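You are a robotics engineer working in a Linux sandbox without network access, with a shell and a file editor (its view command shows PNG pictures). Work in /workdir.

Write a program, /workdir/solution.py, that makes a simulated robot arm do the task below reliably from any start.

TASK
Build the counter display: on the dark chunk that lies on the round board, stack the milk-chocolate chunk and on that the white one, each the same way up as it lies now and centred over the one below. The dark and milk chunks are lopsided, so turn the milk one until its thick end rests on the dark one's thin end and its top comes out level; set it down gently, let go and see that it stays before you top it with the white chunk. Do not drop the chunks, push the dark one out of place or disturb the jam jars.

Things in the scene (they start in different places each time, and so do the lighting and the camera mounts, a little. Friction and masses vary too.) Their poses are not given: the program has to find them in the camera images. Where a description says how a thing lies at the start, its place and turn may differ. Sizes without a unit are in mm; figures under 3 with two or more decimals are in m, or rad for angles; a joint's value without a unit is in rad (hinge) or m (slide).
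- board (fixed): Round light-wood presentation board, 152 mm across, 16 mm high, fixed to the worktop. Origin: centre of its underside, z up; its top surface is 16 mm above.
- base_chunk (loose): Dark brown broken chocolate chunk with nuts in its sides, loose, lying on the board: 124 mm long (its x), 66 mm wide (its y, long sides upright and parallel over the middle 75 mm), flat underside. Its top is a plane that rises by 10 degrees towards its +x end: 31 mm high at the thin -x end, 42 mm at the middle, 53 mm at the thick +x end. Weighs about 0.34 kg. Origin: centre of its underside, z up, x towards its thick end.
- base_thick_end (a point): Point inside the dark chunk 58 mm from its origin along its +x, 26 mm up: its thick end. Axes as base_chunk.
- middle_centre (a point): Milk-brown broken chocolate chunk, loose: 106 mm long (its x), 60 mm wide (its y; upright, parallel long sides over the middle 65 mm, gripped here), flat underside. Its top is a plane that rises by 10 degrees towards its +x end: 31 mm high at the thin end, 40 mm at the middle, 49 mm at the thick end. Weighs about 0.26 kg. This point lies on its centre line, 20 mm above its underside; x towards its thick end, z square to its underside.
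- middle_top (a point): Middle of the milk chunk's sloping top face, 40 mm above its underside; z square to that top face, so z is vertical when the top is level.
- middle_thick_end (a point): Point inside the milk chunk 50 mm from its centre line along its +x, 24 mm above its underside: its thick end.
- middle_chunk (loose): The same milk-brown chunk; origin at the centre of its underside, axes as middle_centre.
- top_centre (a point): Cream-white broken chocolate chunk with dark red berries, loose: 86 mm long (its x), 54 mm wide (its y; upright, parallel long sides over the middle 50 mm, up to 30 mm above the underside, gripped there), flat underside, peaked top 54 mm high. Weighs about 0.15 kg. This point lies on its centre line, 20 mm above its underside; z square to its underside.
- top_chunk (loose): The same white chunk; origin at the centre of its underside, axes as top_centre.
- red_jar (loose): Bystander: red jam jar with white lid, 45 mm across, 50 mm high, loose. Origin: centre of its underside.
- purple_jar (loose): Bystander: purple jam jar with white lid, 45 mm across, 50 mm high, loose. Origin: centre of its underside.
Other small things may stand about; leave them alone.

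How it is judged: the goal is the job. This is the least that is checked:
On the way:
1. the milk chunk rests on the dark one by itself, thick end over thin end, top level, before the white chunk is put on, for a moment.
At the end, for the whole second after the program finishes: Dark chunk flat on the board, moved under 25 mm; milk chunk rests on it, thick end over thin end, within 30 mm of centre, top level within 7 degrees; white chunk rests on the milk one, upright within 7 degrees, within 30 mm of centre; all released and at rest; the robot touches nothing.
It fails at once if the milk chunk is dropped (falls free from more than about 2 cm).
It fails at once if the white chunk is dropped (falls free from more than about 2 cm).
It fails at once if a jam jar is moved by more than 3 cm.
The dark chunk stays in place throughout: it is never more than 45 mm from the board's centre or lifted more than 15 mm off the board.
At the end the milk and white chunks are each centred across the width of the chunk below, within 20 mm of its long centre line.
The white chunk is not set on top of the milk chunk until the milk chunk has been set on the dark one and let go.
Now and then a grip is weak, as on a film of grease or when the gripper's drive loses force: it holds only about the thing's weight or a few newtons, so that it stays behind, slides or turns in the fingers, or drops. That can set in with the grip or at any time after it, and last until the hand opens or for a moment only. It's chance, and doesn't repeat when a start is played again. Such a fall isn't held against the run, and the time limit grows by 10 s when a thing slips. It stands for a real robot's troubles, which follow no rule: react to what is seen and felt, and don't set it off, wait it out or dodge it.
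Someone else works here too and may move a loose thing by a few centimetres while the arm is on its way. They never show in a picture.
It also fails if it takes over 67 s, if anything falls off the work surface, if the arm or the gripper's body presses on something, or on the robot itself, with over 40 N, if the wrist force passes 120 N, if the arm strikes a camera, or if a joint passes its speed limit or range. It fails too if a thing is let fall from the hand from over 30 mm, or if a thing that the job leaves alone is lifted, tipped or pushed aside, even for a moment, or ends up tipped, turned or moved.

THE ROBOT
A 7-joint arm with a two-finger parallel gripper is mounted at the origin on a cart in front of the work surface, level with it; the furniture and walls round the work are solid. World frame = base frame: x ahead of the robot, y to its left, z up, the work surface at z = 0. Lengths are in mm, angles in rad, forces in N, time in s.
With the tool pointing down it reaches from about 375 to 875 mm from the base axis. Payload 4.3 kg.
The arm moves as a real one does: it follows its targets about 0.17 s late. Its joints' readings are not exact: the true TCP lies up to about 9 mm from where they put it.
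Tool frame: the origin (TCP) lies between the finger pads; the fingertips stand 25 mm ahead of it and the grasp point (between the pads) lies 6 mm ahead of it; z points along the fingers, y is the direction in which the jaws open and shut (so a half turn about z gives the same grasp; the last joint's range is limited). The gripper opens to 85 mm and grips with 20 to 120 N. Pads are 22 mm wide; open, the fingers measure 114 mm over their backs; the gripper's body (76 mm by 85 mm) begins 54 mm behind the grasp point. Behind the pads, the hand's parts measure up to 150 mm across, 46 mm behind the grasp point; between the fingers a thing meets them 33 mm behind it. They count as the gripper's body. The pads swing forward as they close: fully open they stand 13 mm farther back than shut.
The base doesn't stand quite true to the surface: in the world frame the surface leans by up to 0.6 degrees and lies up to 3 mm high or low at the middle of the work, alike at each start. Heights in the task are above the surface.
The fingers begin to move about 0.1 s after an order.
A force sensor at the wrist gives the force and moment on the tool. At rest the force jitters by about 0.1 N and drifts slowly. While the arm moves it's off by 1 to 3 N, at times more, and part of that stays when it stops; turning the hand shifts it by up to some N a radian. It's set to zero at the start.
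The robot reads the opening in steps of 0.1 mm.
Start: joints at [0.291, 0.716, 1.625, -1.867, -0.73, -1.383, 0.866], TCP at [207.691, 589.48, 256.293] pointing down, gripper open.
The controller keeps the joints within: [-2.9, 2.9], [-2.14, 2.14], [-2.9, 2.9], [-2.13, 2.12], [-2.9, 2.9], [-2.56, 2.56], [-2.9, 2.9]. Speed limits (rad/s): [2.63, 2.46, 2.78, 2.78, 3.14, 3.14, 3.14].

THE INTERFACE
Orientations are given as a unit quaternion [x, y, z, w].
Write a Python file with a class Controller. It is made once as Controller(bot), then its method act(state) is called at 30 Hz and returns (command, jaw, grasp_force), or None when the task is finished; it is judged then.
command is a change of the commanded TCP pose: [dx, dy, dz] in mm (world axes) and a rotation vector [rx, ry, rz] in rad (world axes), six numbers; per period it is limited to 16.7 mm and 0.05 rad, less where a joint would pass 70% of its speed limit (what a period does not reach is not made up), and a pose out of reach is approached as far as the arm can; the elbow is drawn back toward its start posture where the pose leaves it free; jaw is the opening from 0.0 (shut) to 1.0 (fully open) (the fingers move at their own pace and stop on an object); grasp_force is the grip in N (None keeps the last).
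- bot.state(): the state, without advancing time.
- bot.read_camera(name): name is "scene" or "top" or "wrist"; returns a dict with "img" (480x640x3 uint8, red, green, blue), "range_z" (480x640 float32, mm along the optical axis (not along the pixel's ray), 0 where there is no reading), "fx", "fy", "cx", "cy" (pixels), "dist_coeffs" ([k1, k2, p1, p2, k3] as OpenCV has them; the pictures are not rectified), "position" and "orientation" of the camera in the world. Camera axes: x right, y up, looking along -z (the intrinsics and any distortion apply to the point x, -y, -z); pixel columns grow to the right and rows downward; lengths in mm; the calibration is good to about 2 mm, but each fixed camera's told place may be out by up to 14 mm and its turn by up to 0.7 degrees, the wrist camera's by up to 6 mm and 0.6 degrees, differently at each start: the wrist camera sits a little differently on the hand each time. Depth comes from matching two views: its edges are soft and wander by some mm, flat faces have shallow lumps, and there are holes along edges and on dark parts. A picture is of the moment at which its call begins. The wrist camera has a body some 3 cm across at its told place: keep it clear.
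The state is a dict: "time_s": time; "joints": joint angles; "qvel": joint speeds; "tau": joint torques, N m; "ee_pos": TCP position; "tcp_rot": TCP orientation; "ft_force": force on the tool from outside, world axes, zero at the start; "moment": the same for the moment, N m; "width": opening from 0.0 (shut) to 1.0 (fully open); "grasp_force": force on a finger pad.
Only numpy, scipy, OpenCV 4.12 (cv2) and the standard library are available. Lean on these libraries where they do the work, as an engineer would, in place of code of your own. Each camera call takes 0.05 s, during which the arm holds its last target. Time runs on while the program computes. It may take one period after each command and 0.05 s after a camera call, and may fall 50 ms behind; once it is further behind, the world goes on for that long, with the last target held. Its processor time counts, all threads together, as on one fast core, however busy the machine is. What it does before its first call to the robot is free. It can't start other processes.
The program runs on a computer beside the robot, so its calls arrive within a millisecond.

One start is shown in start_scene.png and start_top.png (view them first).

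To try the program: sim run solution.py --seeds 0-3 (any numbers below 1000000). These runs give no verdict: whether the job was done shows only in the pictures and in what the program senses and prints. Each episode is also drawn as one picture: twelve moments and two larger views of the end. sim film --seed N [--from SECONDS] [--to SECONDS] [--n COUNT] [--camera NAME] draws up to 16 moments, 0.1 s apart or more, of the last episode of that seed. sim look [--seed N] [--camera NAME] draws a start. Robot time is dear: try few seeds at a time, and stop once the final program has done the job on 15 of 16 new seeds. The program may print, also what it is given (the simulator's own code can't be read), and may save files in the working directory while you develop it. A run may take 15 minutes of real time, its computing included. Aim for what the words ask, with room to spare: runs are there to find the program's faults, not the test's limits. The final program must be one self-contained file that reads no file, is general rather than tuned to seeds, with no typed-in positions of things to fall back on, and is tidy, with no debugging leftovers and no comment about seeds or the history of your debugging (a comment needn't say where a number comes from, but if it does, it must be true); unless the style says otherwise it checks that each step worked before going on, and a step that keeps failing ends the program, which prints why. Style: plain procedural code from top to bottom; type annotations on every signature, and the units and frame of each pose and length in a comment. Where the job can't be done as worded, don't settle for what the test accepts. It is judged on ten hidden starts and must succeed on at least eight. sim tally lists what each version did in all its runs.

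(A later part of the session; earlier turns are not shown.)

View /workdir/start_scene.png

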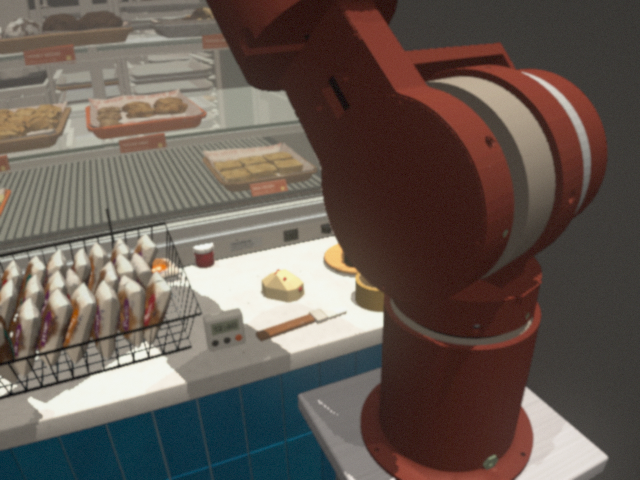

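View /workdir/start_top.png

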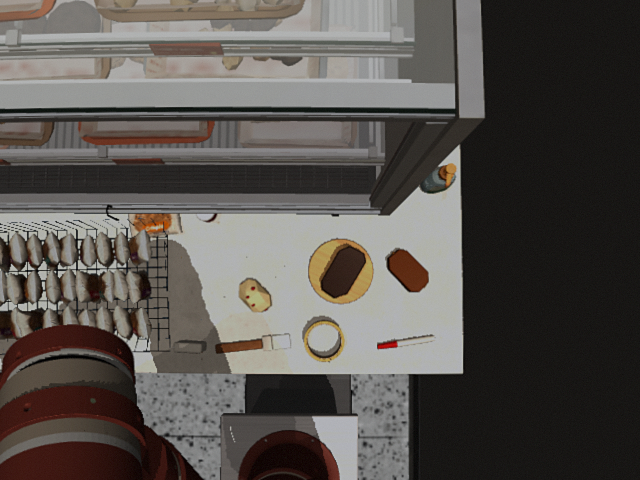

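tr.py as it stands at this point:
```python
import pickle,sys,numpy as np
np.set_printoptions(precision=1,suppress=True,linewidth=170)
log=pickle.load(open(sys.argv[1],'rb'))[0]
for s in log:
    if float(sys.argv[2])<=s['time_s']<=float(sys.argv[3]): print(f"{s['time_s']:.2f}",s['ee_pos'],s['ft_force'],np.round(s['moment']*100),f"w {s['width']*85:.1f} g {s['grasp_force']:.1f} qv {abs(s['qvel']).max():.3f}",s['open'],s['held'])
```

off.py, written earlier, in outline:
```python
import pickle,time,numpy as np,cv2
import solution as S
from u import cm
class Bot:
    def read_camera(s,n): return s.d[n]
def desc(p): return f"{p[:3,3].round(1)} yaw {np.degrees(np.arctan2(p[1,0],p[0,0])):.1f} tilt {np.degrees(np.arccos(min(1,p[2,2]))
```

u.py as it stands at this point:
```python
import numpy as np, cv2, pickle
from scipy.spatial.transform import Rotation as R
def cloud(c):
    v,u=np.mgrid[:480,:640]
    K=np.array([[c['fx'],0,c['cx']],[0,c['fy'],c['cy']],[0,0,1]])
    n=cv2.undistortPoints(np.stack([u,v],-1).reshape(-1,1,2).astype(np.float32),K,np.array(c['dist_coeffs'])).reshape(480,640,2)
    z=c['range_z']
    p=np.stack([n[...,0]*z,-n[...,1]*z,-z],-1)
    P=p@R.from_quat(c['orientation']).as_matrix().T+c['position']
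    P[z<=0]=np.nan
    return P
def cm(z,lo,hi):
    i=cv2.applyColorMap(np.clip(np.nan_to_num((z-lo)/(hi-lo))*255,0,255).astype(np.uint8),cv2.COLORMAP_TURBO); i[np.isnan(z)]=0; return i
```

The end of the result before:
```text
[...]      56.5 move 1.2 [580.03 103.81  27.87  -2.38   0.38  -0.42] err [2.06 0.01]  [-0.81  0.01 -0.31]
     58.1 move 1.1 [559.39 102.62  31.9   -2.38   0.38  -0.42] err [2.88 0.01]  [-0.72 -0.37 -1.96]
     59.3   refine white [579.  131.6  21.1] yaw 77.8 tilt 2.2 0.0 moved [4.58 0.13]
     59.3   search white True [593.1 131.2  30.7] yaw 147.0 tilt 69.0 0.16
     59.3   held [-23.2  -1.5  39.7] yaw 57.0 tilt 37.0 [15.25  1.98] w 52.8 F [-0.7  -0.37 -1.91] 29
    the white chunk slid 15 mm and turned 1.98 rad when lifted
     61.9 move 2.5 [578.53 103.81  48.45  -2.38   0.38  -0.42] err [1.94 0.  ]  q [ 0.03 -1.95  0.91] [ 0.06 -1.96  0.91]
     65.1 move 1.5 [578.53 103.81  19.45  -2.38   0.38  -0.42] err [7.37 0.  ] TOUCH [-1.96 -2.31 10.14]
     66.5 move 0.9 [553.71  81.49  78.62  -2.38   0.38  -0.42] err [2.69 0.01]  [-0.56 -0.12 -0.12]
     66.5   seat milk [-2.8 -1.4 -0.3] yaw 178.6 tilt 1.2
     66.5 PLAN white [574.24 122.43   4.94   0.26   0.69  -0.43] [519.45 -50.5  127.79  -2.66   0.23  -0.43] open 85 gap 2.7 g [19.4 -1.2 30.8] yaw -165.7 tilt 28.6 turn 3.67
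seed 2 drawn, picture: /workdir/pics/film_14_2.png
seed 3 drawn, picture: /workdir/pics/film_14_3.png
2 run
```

```bash
cd /workdir; python tr.py d/r216097.pkl 30.6 33.6; sim film --seed 2 --from 31.8 --to 35.2 --n 16 --camera wrist
```

View /workdir/pics/part_2_2.png

```text
30.60 [483.5 -72.5 129.6] [-0.   0.7 -1.6] [-5. -2.  1.] w 53.2 g 31.6 qv 0.010 0 white
30.63 [483.5 -72.5 129.5] [-0.4  0.6 -1.5] [-5. -1.  1.] w 53.2 g 31.6 qv 0.012 0 white
30.67 [483.5 -72.5 129.3] [-0.3  0.6 -1.4] [-5. -2.  1.] w 53.2 g 31.6 qv 0.012 0 white
30.70 [483.6 -72.5 129.2] [-0.4  0.6 -1.5] [-5. -1.  1.] w 53.2 g 31.6 qv 0.012 0 white
30.73 [483.6 -72.5 129. ] [-0.2  0.6 -1.3] [-5. -2.  1.] w 53.2 g 31.6 qv 0.011 0 white
30.77 [483.6 -72.5 128.8] [-0.1  0.6 -1.5] [-5. -2.  1.] w 53.2 g 31.6 qv 0.012 0 white
30.80 [483.6 -72.5 128.7] [-0.3  0.6 -0.9] [-4. -1.  1.] w 53.2 g 31.7 qv 0.011 0 white
30.83 [483.6 -72.5 128.5] [-0.5  0.9  0.7] [-4.  2.  1.] w 53.2 g 31.9 qv 0.011 0 white
30.87 [483.6 -72.5 128.4] [-0.7  1.2  3.1] [-3.  5.  0.] w 53.2 g 32.1 qv 0.011 0 white
30.90 [483.6 -72.5 128.2] [-0.9  1.4  5.4] [-2. 10. -0.] w 53.2 g 32.3 qv 0.011 0 white
30.93 [483.6 -72.5 128.1] [-1.1  1.8  7.6] [ 0. 15. -0.] w 53.2 g 32.5 qv 0.010 0 white
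30.97 [483.6 -72.5 128.1] [-0.9  2.   8.1] [ 4.  9. -1.] w 53.2 g 32.5 qv 0.007 0 white
31.00 [483.6 -72.6 128.1] [-0.3  2.2  7.9] [6. 0. 1.] w 53.2 g 32.5 qv 0.006 0 white
31.03 [483.6 -72.6 128.1] [-0.4  2.1  7.9] [ 6. -1.  1.] w 53.2 g 32.5 qv 0.002 0 white
31.07 [483.6 -72.6 128. ] [-0.3  2.2  7.9] [ 6. -2.  1.] w 53.2 g 32.5 qv 0.001 53.25960187353629 None
31.10 [483.6 -72.6 128. ] [-0.3  2.2  7.9] [ 6. -2.  1.] w 53.2 g 32.5 qv 0.001 53.30960187353629 None
31.13 [483.6 -72.6 128. ] [-0.3  2.1  7.9] [ 6. -1.  1.] w 53.2 g 32.5 qv 0.001 53.359601873536285 None
31.17 [483.6 -72.6 128. ] [-0.3  2.2  7.9] [ 6. -1.  1.] w 53.2 g 32.5 qv 0.001 53.40960187353628 None
31.20 [483.6 -72.6 128. ] [-0.3  2.2  7.9] [ 6. -1.  1.] w 53.2 g 32.5 qv 0.001 53.45960187353628 None
31.23 [483.6 -72.6 128. ] [-0.3  2.2  7.9] [ 6. -1.  1.] w 53.2 g 32.5 qv 0.001 53.509601873536276 None
31.27 [483.6 -72.6 128. ] [-0.2  2.1  7.9] [ 5. -1.  1.] w 53.2 g 32.5 qv 0.001 53.55960187353627 None
31.30 [483.6 -72.6 128. ] [-0.3  2.1  7.9] [ 6. -2.  1.] w 53.2 g 32.5 qv 0.001 53.60960187353627 None
31.33 [483.6 -72.6 128. ] [-0.2  2.1  7.9] [ 6. -1.  1.] w 53.2 g 32.5 qv 0.001 53.65960187353627 None
31.37 [483.6 -72.6 128. ] [-0.3  2.2  7.9] [ 6. -2.  0.] w 53.2 g 32.5 qv 0.001 53.709601873536265 None
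31.40 [483.6 -72.6 128. ] [-0.2  2.2  7.8] [ 6. -1.  1.] w 53.2 g 32.5 qv 0.001 53.75960187353626 None
31.43 [483.6 -72.6 128. ] [-0.3  2.2  7.9] [ 6. -1.  1.] w 53.2 g 32.5 qv 0.001 53.80960187353626 None
31.47 [483.6 -72.6 128. ] [0.1 1.  1.3] [-4. -6.  1.] w 53.7 g 12.5 qv 0.001 53.859601873536256 None
31.50 [483.6 -72.6 128. ] [-0.   0.8  0.6] [-5. -6.  1.] w 53.7 g 9.7 qv 0.009 53.88626854020292 None
31.53 [483.6 -72.6 128. ] [-0.3  0.7  0.4] [-7. -1.  1.] w 53.9 g 8.1 qv 0.010 53.912935206869584 None
31.57 [483.6 -72.6 128. ] [-0.3  0.7  0.1] [-8. -1. -0.] w 53.9 g 6.8 qv 0.001 53.93960187353625 None
31.60 [483.6 -72.6 128. ] [-0.1  0.6 -0.3] [-7. -3.  1.] w 53.9 g 6.0 qv 0.001 53.96626854020291 None
31.63 [483.6 -72.6 128. ] [-0.2  0.8 -0.5] [-5. -2.  1.] w 53.9 g 5.2 qv 0.001 53.992935206869575 None
31.67 [483.6 -72.6 128. ] [-0.1  0.7 -0.5] [-4. -2.  1.] w 54.0 g 4.6 qv 0.001 54.01960187353624 None
31.70 [483.6 -72.6 128. ] [-0.2  0.8 -0.7] [-4.  0.  1.] w 54.0 g 3.9 qv 0.012 54.0462685402029 None
31.73 [483.6 -72.6 128. ] [-0.3  0.7 -0.8] [-5.  1.  1.] w 54.0 g 3.3 qv 0.002 54.072935206869566 None
31.77 [483.6 -72.6 128. ] [-0.1  0.7 -1.1] [-5. -1.  0.] w 54.0 g 2.7 qv 0.001 54.09960187353623 None
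31.80 [483.6 -72.6 128. ] [ 0.1  0.6 -1.3] [-6. -4.  1.] w 54.0 g 2.1 qv 0.002 54.126268540202894 None
31.83 [483.5 -72.6 128. ] [ 0.   0.5 -1.5] [-5. -2.  0.] w 54.0 g 1.5 qv 0.006 54.15293520686956 None
31.87 [483.4 -72.6 127.9] [-0.   0.7 -0.3] [-3. -2.  2.] w 54.2 g 0.3 qv 0.007 54.17960187353622 None
31.90 [483.2 -72.6 127.9] [-0.2  0.8 -1. ] [-3.  1.  0.] w 54.2 g 0.8 qv 0.006 54.206268540202885 None
31.93 [483.1 -72.6 127.9] [-0.2  0.8 -1.1] [-2.  0.  1.] w 54.2 g 0.7 qv 0.004 54.23293520686955 None
31.97 [483.1 -72.6 127.9] [-0.4  0.8 -1. ] [-3.  2.  1.] w 54.2 g 0.6 qv 0.005 54.25960187353621 None
32.00 [483.1 -72.6 128. ] [-0.3  0.7 -0.6] [-3.  2.  1.] w 54.2 g 0.4 qv 0.008 54.286268540202876 None
32.03 [483.2 -72.7 128.1] [-0.5  0.7 -0.3] [-5.  4.  1.] w 54.3 g 0.2 qv 0.008 54.31293520686954 None
32.07 [483.2 -72.7 128.3] [-0.4  0.5 -0.2] [-6.  3.  2.] w 54.3 g 0.1 qv 0.008 54.3396018735362 None
32.10 [483.3 -72.7 128.4] [-0.5  0.5 -0.2] [-6.  3.  0.] w 54.3 g 0.1 qv 0.008 54.36626854020287 None
32.13 [483.3 -72.8 128.5] [-0.5  0.5 -0.1] [-5.  4.  1.] w 54.3 g 0.1 qv 0.006 54.39293520686953 None
32.22 [483.4 -72.8 128.7] [-0.3  0.6 -0.1] [-4.  3.  1.] w 54.4 g 0.1 qv 0.010 54.39293520686953 None
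32.25 [483.4 -72.8 128.8] [-0.4  0.5 -0.2] [-5.  2.  0.] w 54.4 g 0.1 qv 0.003 54.39293520686953 None
32.28 [483.4 -72.8 128.8] [-0.3  0.6 -0.1] [-5.  3.  1.] w 54.4 g 0.1 qv 0.002 54.39293520686953 None
32.32 [483.4 -72.8 128.8] [-0.4  0.6 -0.2] [-5.  3.  1.] w 54.4 g 0.1 qv 0.001 54.39293520686953 None
32.40 [483.4 -72.8 128.8] [-0.4  0.5 -0.2] [-4.  3.  1.] w 54.4 g 0.1 qv 0.001 54.39293520686953 None
32.43 [483.4 -72.8 128.8] [-0.5  0.6 -0.2] [-5.  3.  1.] w 54.4 g 0.1 qv 0.001 54.39293520686953 None
32.47 [483.4 -72.8 128.8] [-0.4  0.6 -0.2] [-5.  3.  0.] w 54.4 g 0.1 qv 0.001 54.39293520686953 None
32.50 [483.4 -72.8 128.8] [-0.4  0.6 -0.2] [-6.  3.  1.] w 54.4 g 0.1 qv 0.000 54.39293520686953 None
32.58 [483.4 -72.8 128.8] [-0.4  0.5 -0.1] [-5.  3.  2.] w 54.4 g 0.1 qv 0.001 54.39293520686953 None
32.62 [483.4 -72.8 128.8] [-0.3  0.6 -0.1] [-6.  3.  1.] w 54.4 g 0.1 qv 0.001 54.39293520686953 None
32.65 [483.4 -72.8 128.8] [-0.5  0.6 -0.1] [-5.  3.  1.] w 54.4 g 0.1 qv 0.001 54.39293520686953 None
32.68 [483.4 -72.8 128.8] [-0.4  0.6 -0.1] [-5.  3.  1.] w 54.4 g 0.1 qv 0.001 54.39293520686953 None
32.72 [483.4 -72.8 128.8] [-0.4  0.6 -0.2] [-5.  3.  1.] w 54.4 g 0.1 qv 0.001 70.0 None
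32.75 [483.4 -72.8 128.8] [-0.3  0.5 -0.2] [-5.  3.  1.] w 54.4 g 0.1 qv 0.001 70.0 None
32.78 [483.4 -72.8 128.8] [-0.3  0.6 -0.2] [-5.  3.  2.] w 54.4 g 0.1 qv 0.001 70.0 None
32.82 [483.4 -72.8 128.8] [-0.2  0.6  0.2] [-3. -0.  1.] w 57.9 g 0.0 qv 0.001 70.0 None
32.85 [483.5 -72.8 128.8] [-0.2  0.7  0.1] [-4. -1.  0.] w 62.6 g 0.0 qv 0.001 70.0 None
32.88 [483.5 -72.8 128.8] [-0.2  0.7 -0. ] [-3. -1.  1.] w 67.3 g 0.0 qv 0.001 70.0 None
32.92 [483.5 -72.8 128.8] [-0.3  0.7  0.1] [-4. -1.  1.] w 69.7 g 0.0 qv 0.001 70.0 None
32.95 [483.5 -72.8 128.8] [-0.2  0.7  0.1] [-4. -1.  1.] w 70.0 g 0.0 qv 0.001 70.0 None
32.98 [483.4 -72.8 128.8] [-0.1  0.7  0.1] [-3. -1.  1.] w 70.0 g 0.0 qv 0.001 70.0 None
33.02 [483.5 -72.8 128.8] [-0.2  0.7  0.1] [-4. -1.  1.] w 70.0 g 0.0 qv 0.001 70.0 None
33.05 [483.5 -72.8 128.8] [-0.2  0.7  0.1] [-4. -1.  2.] w 70.0 g 0.0 qv 0.002 70.0 None
33.08 [483.5 -72.8 128.8] [-0.1  0.6  0.1] [-3. -2.  1.] w 70.0 g 0.0 qv 0.001 70.0 None
33.12 [483.5 -72.8 128.8] [-0.2  0.7  0. ] [-4. -0.  1.] w 70.0 g 0.0 qv 0.001 70.0 None
33.15 [483.5 -72.8 128.8] [-0.2  0.6  0. ] [-4. -1.  1.] w 70.0 g 0.0 qv 0.003 70.0 None
33.18 [483.5 -72.8 128.9] [-0.1  0.7 -0.1] [-3. -1.  2.] w 70.0 g 0.0 qv 0.027 70.0 None
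33.22 [483.6 -72.9 129.2] [ 0.1  0.8 -0.4] [-2. -1.  0.] w 70.0 g 0.0 qv 0.031 70.0 None
33.25 [483.8 -73.2 129.7] [ 0.3  0.4 -0.4] [-2. -3.  1.] w 70.0 g 0.0 qv 0.044 70.0 None
33.28 [483.5 -73.7 130.5] [ 0.6  0.9 -0.8] [-3. -5.  1.] w 70.0 g 0.0 qv 0.083 70.0 None
33.32 [482.5 -74.3 131.7] [ 0.2  1.  -0.8] [-3. -4.  1.] w 70.0 g 0.0 qv 0.162 70.0 None
33.35 [480.8 -74.7 133.4] [ 0.5  1.  -0.6] [-5.  0.  1.] w 70.0 g 0.0 qv 0.222 70.0 None
33.38 [479.1 -74.9 135.6] [-0.7  0.7 -0.8] [-5.  3.  1.] w 70.0 g 0.0 qv 0.259 70.0 None
33.42 [478.1 -74.9 138.5] [-0.6  0.5 -0.6] [-4.  4.  1.] w 70.0 g 0.0 qv 0.278 70.0 None
33.45 [477.9 -74.7 142.1] [-0.8  0.5 -0.2] [-3.  3.  1.] w 70.0 g 0.0 qv 0.285 70.0 None
33.48 [478.6 -74.5 146.4] [-0.2  0.8  0.2] [-3.  2.  2.] w 70.0 g 0.0 qv 0.291 70.0 None
33.52 [479.9 -74.4 151.2] [-1.   0.3  0.1] [-3.  0.  0.] w 70.0 g 0.0 qv 0.300 70.0 None
33.55 [481.4 -74.4 156.3] [-0.8  0.4  0.5] [-3. -2.  1.] w 70.0 g 0.0 qv 0.309 70.0 None
33.58 [482.9 -74.6 161.5] [-0.   0.9 -0. ] [-2. -3.  0.] w 70.0 g 0.0 qv 0.311 70.0 None
picture: /workdir/pics/part_2_2.png
```

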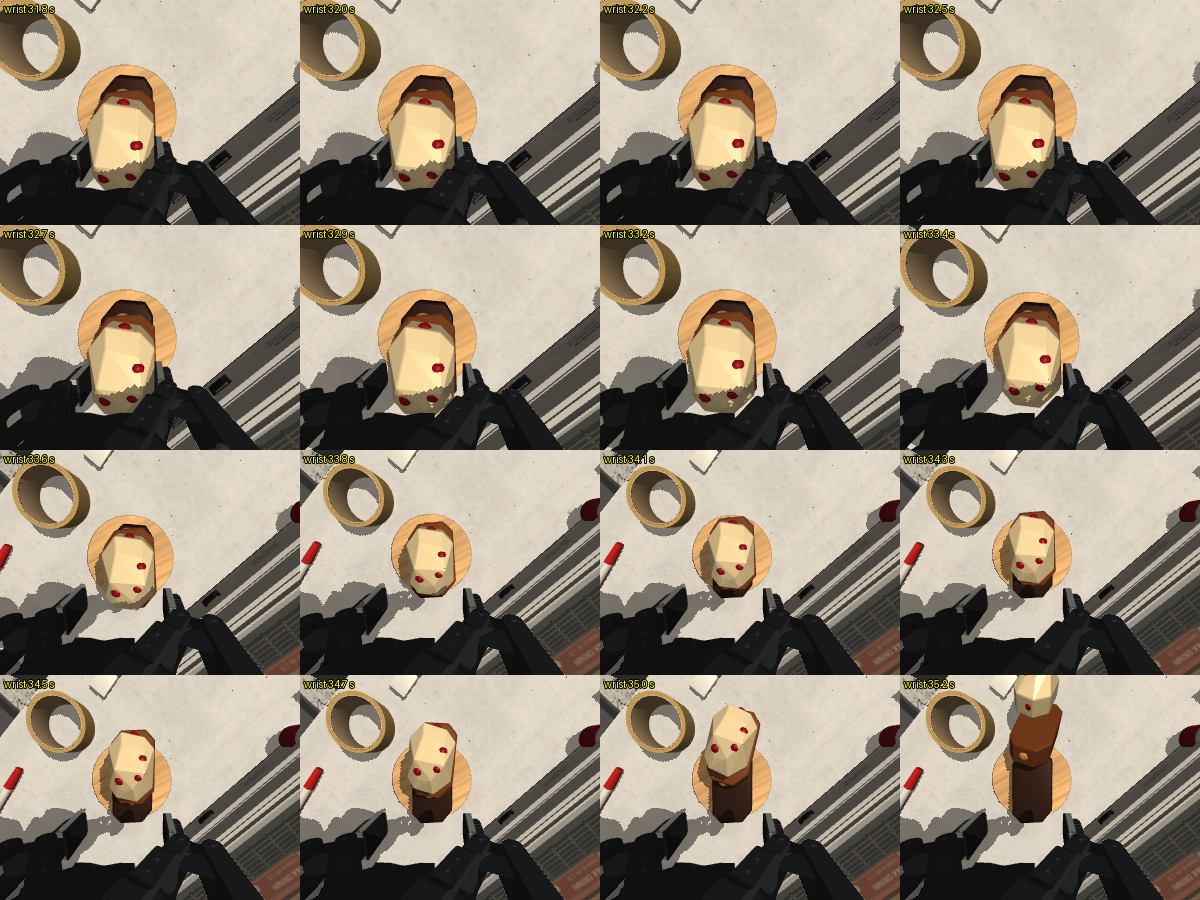

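```bash
cd /workdir; cat > fw.py <<'E'
from off import *
log,shots,_,_=pickle.load(open('d/r216097.pkl','rb'));b=Bot();ims=[]
for i,s in enumerate(shots): print(i,round(s['st']['time_s'],1),s['held'],end='; ')
for i in(11,12,13):
    s=shots[i];b.d={'wrist':s['raw']};w=S.World(b,s['st'],s['st']['joints']);w.floor=s['floor'];w.camera_shift=s['shift'];shot=S.take_shot(w,'wrist');p=shots[i+1]['chunks']['white']
    if i==12:p=shots[13]['chunks']['white'] if not shots[13]['held'] else S.refine(w,shot,'white',shots[12]['chunks']['white'],S.KEEP_TILT)[0]
    from u import cloud
    C=cloud(s['raw']);k=np.isfinite(C[...,0]);L=S.transform(np.linalg.inv(p),C[k]);col=s['raw']['img'][k][:,::-1];m=(abs(L[:,0])<50)&(abs(L[:,1])<35)&(L[:,2]>15)&(L[:,2]<60);L=L[m];col=col[m];o=np.argsort(L[:,2]);L=L[o];col=col[o]
    A=np.zeros((420,1200,3),np.uint8)
    for l,c,c2 in zip(L,col,cm((L[:,2:]%10),0,10)[:,0]):
        cv2.circle(A,(int(300+l[0]*6),int(210-l[1]*6)),2,c.tolist(),-1);cv2.circle(A,(int(900+l[0]*6),int(210-l[1]*6)),2,c2.tolist(),-1)
    for g in range(0,1200,60):cv2.line(A,(g,0),(g,420),(80,80,80))
    for g in range(30,420,60):cv2.line(A,(0,g),(1200,g),(80,80,80))
    ims.append(A)
cv2.imwrite('m.png',np.vstack(ims))
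E
python fw.py
```

View /workdir/m.png

```text
0 0.0 None; 1 0.0 None; 2 4.5 None; 3 6.6 None; 4 8.2 None; 5 11.5 milk; 6 13.6 milk; 7 17.1 None; 8 17.2 None; 9 17.4 None; 10 18.9 None; 11 21.1 None; 12 23.8 None; 13 26.8 white; 14 28.5 white; 15 32.1 None; 16 32.3 None; 17 32.5 None; 18 34.0 None;
```

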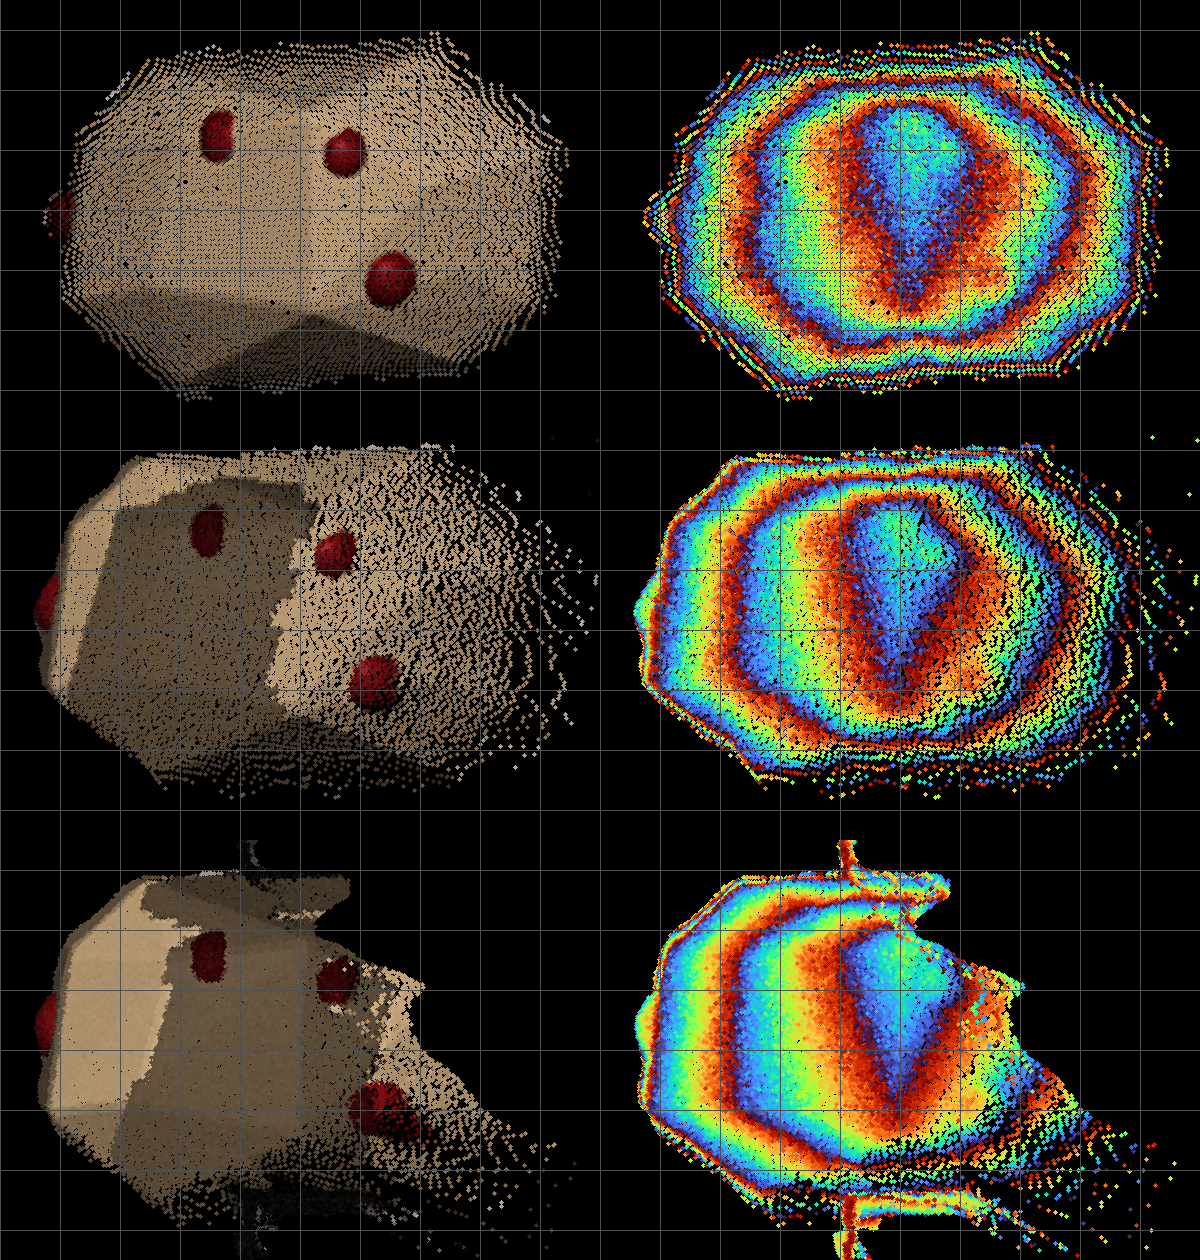

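```bash
cd /workdir; cat > fw.py <<'E'
from off import *
from scipy.optimize import least_squares
from scipy.spatial import ConvexHull
import glob,sys
b=Bot();views={n:[] for n in S.SHAPES}
recs=[]
for f in sorted(glob.glob('d/r*.pkl')):
    shots=pickle.load(open(f,'rb'))[1]
    for s,nx in zip(shots[2:],shots[3:]):
        if s['name']=='wrist' and not s['held']: recs.append((s,nx['chunks']))
for i,s in enumerate(pickle.load(open('d/p1.pkl','rb'))[1][:8]):
    recs.append((dict(raw=s['wrist'],st=s['st'],floor=-9,shift=0),{'dark':S.make_pose((540,-88,7),(0,0,-.85)),'milk':S.make_pose((517,110,-8),(0,0,-1.36)),'white':S.make_pose((475,-243,-10))}))
for s,ch in recs:
    b.d={'wrist':s['raw']};w=S.World(b,s['st'],s['st']['joints']);w.floor=s['floor'];w.camera_shift=s['shift'];shot=S.take_shot(w,'wrist');w.chunks=dict(ch)
    pl=S.worktop_plane(shot)
    if pl is None: continue
    for n in ch:
        if ch[n][2,3]>25 or ch[n][2,2]<.995: continue
        p,sc=S.refine(w,shot,n,ch[n],S.KEEP_TILT)
        if n=='white':
            p2,s2=S.refine(w,shot,n,p@S.make_pose(rotvec=(0,0,np.pi)),S.KEEP_TILT)
            P=shot.points[S.chunk_pixels(w,shot,n)];P=P[abs(S.surface_distance(n,p,P))<6]
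            if len(P) and np.mean(S.surface_distance(n,p2,P)**2)<np.mean(S.surface_distance(n,p,P)**2):p,sc=p2,s2
        if sc<(.25 if n=='white' else .7):continue
        yaw=np.arctan2(p[1,0],p[0,0]);p=S.make_pose((*p[:2,3],pl@(*p[:2,3],1)+(16 if n=='dark' else 0)),(pl[1],-pl[0],0))@S.make_pose(rotvec=(0,0,yaw))
        P=shot.points[shot.solid&S.has_colour(shot.hsv,n)];P=S.transform(np.linalg.inv(p),P);P=P[(abs(S.surface_distance(n,np.eye(4),P))<6)&(P[:,2]>6)]
        views[n].append((P[np.random.default_rng(0).choice(len(P),900)],S.transform(np.linalg.inv(p),shot.camera[None,:3,3])[0]))
for n in S.SHAPES:
    V=views[n];V=[V[i] for i in np.unique(np.linspace(0,len(V)-1,16).astype(int))];print(n,len(V),[tuple(v[1].round(-1).astype(int).tolist()) for v in V])
    hs,hw,hl,he={'dark':(37.5,33,62,17),'milk':(32.5,30,53,15),'white':(25,27,43,11)}[n]
    o=S.octagon(hs,hw,hl,he);top=S.octagon(hs-1,hw-.5,hl-2.5,he-1)
    x0=np.r_[o.ravel(),top.ravel()]
    if n=='white':x0=np.r_[x0,0,17,56,0,-17,50,-27,-13,39,-27,12,39,25,6,41,25,-17,37]
    m=len(x0);x0=np.r_[x0,np.zeros(4*len(V))]
    def build(x):
        o=x[:16].reshape(8,2).copy();t=x[16:32].reshape(8,2).copy();o[::2,1]=np.sign(o[::2,1])*hw
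        if n=='white': t[::2,1]=o[::2,1];return o,np.vstack([np.c_[t,np.full(8,30)],x[32:m].reshape(-1,3)])
        return o,S.wedge_top(t,42 if n=='dark' else 40)
    def res(x):
        o,t=build(x);E=ConvexHull(np.vstack([np.c_[o,np.zeros(8)],t])).equations;r=[]
        for k,(P,_) in enumerate(V):
            d=x[m+4*k:m+4*k+4];c,s_=np.cos(d[3]/50),np.sin(d[3]/50);Q=P@np.array([[c,s_,0],[-s_,c,0],[0,0,1]])+d[:3];r.append((Q@E[:,:3].T+E[:,3]).max(1))
        wt=np.r_[np.full(m,.6),np.tile([.3,.3,2,.3],len(V))]
        return np.r_[np.arcsinh(np.concatenate(r)),(x-x0)*wt]
    r=least_squares(lambda y:res(y-100),x0+100,diff_step=1e-3,max_nfev=25);o,t=build(r.x-100);print(np.std(res(x0)),np.std(r.fun));print(o.round(1).tolist());print(t.round(1).tolist());print((r.x-100)[m:].reshape(-1,4).T.round(1))
E
python fw.py
```

```text
dark 11 [(10, 0, 290), (0, 20, 290), (0, 10, 330), (0, 10, 330), (-20, 0, 330), (-10, 50, 340), (-40, 0, 300), (0, 20, 290), (-60, -130, 370), (-120, -130, 310), (-90, 20, 310)]
0.44939833733576423 0.3800952652582566
[[-37.2, -33.0], [-59.6, -14.1], [-37.5, 33.0], [-62.1, 17.3], [37.4, -33.0], [62.1, -17.2], [37.5, 33.0], [62.0, 17.0]]
[[-35.3, -30.1, 35.8], [-56.5, -11.4, 32.0], [-38.2, 30.7, 35.3], [-58.0, 17.2, 31.8], [41.7, -31.3, 49.3], [60.1, -18.1, 52.6], [37.8, 32.0, 48.7], [58.7, 16.1, 52.4]]
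[[ 4.4  4.3  3.8  3.6  1.9  2.8  1.7  4.2  2.9  3.1  1.5]
 [-0.2  1.3  0.5  1.   1.5  1.2  0.6  1.9  0.6  1.   0.8]
 [ 0.2  0.2  0.   0.1  0.2 -0.   0.3  0.2  0.2  0.5  0.4]
 [-0.5 -2.1 -1.  -2.3  0.2 -0.8 -0.8 -1.2 -0.  -0.4 -1. ]]
milk 16 [(0, -30, 290), (-20, 0, 280), (-20, -10, 280), (-20, -10, 280), (10, -20, 290), (-130, -70, 350), (-80, -100, 350), (100, -40, 200), (190, -80, 350), (60, -30, 210), (-100, 20, 200), (-80, 20, 200), (-100, 20, 200), (-100, 20, 200), (-80, 20, 200), (100, -100, 310)]
0.4296066307134621 0.35227831498189593
[[-32.1, -30.0], [-50.5, -14.5], [-32.5, 30.0], [-53.5, 16.6], [33.7, -30.0], [56.4, -14.4], [32.5, 30.0], [52.9, 15.7]]
[[-28.7, -26.2, 34.9], [-46.8, -10.1, 31.7], [-32.8, 29.5, 34.2], [-45.8, 18.6, 31.9], [38.1, -27.0, 46.7], [50.8, -15.6, 49.0], [33.0, 29.7, 45.8], [50.3, 14.4, 48.9]]
[[ 2.2  1.1  1.2  1.5  1.5  3.8  4.3  1.5  1.7  2.   3.   3.4  3.   2.8  2.7  3.9]
 [ 0.8  1.1  1.  -0.1  0.1  1.3  1.9 -0.4 -0.2 -0.   2.1  2.   2.3  1.9  2.7  2.1]
 [ 0.2  0.2  0.3  0.3  0.3  0.6  0.5 -0.1  0.1  0.   0.7  0.6  0.6  0.7  0.4  0. ]
 [-1.6 -1.3 -1.3 -1.7 -0.9 -0.2  0.1 -0.9 -1.  -1.1 -2.9 -2.4 -3.  -3.1 -2.8 -1.5]]
white 16 [(-120, -190, 350), (-120, -190, 350), (-140, -170, 340), (30, 190, 310), (70, 110, 210), (70, 110, 210), (70, 110, 210), (70, 110, 210), (70, 110, 210), (70, 110, 210), (70, 110, 210), (70, 110, 210), (50, 170, 350), (-70, 20, 210), (-120, 160, 330), (60, -20, 330)]
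0.768771145229921 0.373315422531825
[[-19.8, -27.0], [-42.9, -10.2], [-23.1, 27.0], [-41.4, 11.5], [26.0, -27.0], [43.0, -11.0], [26.8, 27.0], [43.9, 10.3]]
[[-19.9, -27.0, 30.0], [-39.0, -10.9, 30.0], [-21.9, 27.0, 30.0], [-34.9, 13.8, 30.0], [23.3, -27.0, 30.0], [40.3, -15.9, 30.0], [25.2, 27.0, 30.0], [44.0, 8.5, 30.0], [3.9, 17.3, 55.3], [2.2, -15.0, 51.1], [-25.3, -9.7, 40.4], [-18.9, 14.3, 43.2], [23.3, 4.2, 48.0], [25.2, -14.2, 40.4]]
[[ 3.6  3.5  3.9  2.8  2.1  2.   2.   2.   2.   2.1  2.1  2.   2.5  3.6  3.5  2.4]
 [ 0.7  0.6  0.3 -0.7 -0.8 -0.7 -0.7 -0.7 -0.7 -0.6 -0.7 -0.6 -1.  -0.8 -0.8 -0.7]
 [ 1.4  1.3  1.2  1.4  1.2  1.1  1.2  1.2  1.1  1.1  1.1  1.1  1.2  1.4  1.2  1.3]
 [ 0.9  0.4  1.2 -3.2 -3.  -3.1 -2.5 -2.8 -2.7 -2.3 -2.7 -2.8 -3.8 -1.3 -0.4 -5.5]]
```

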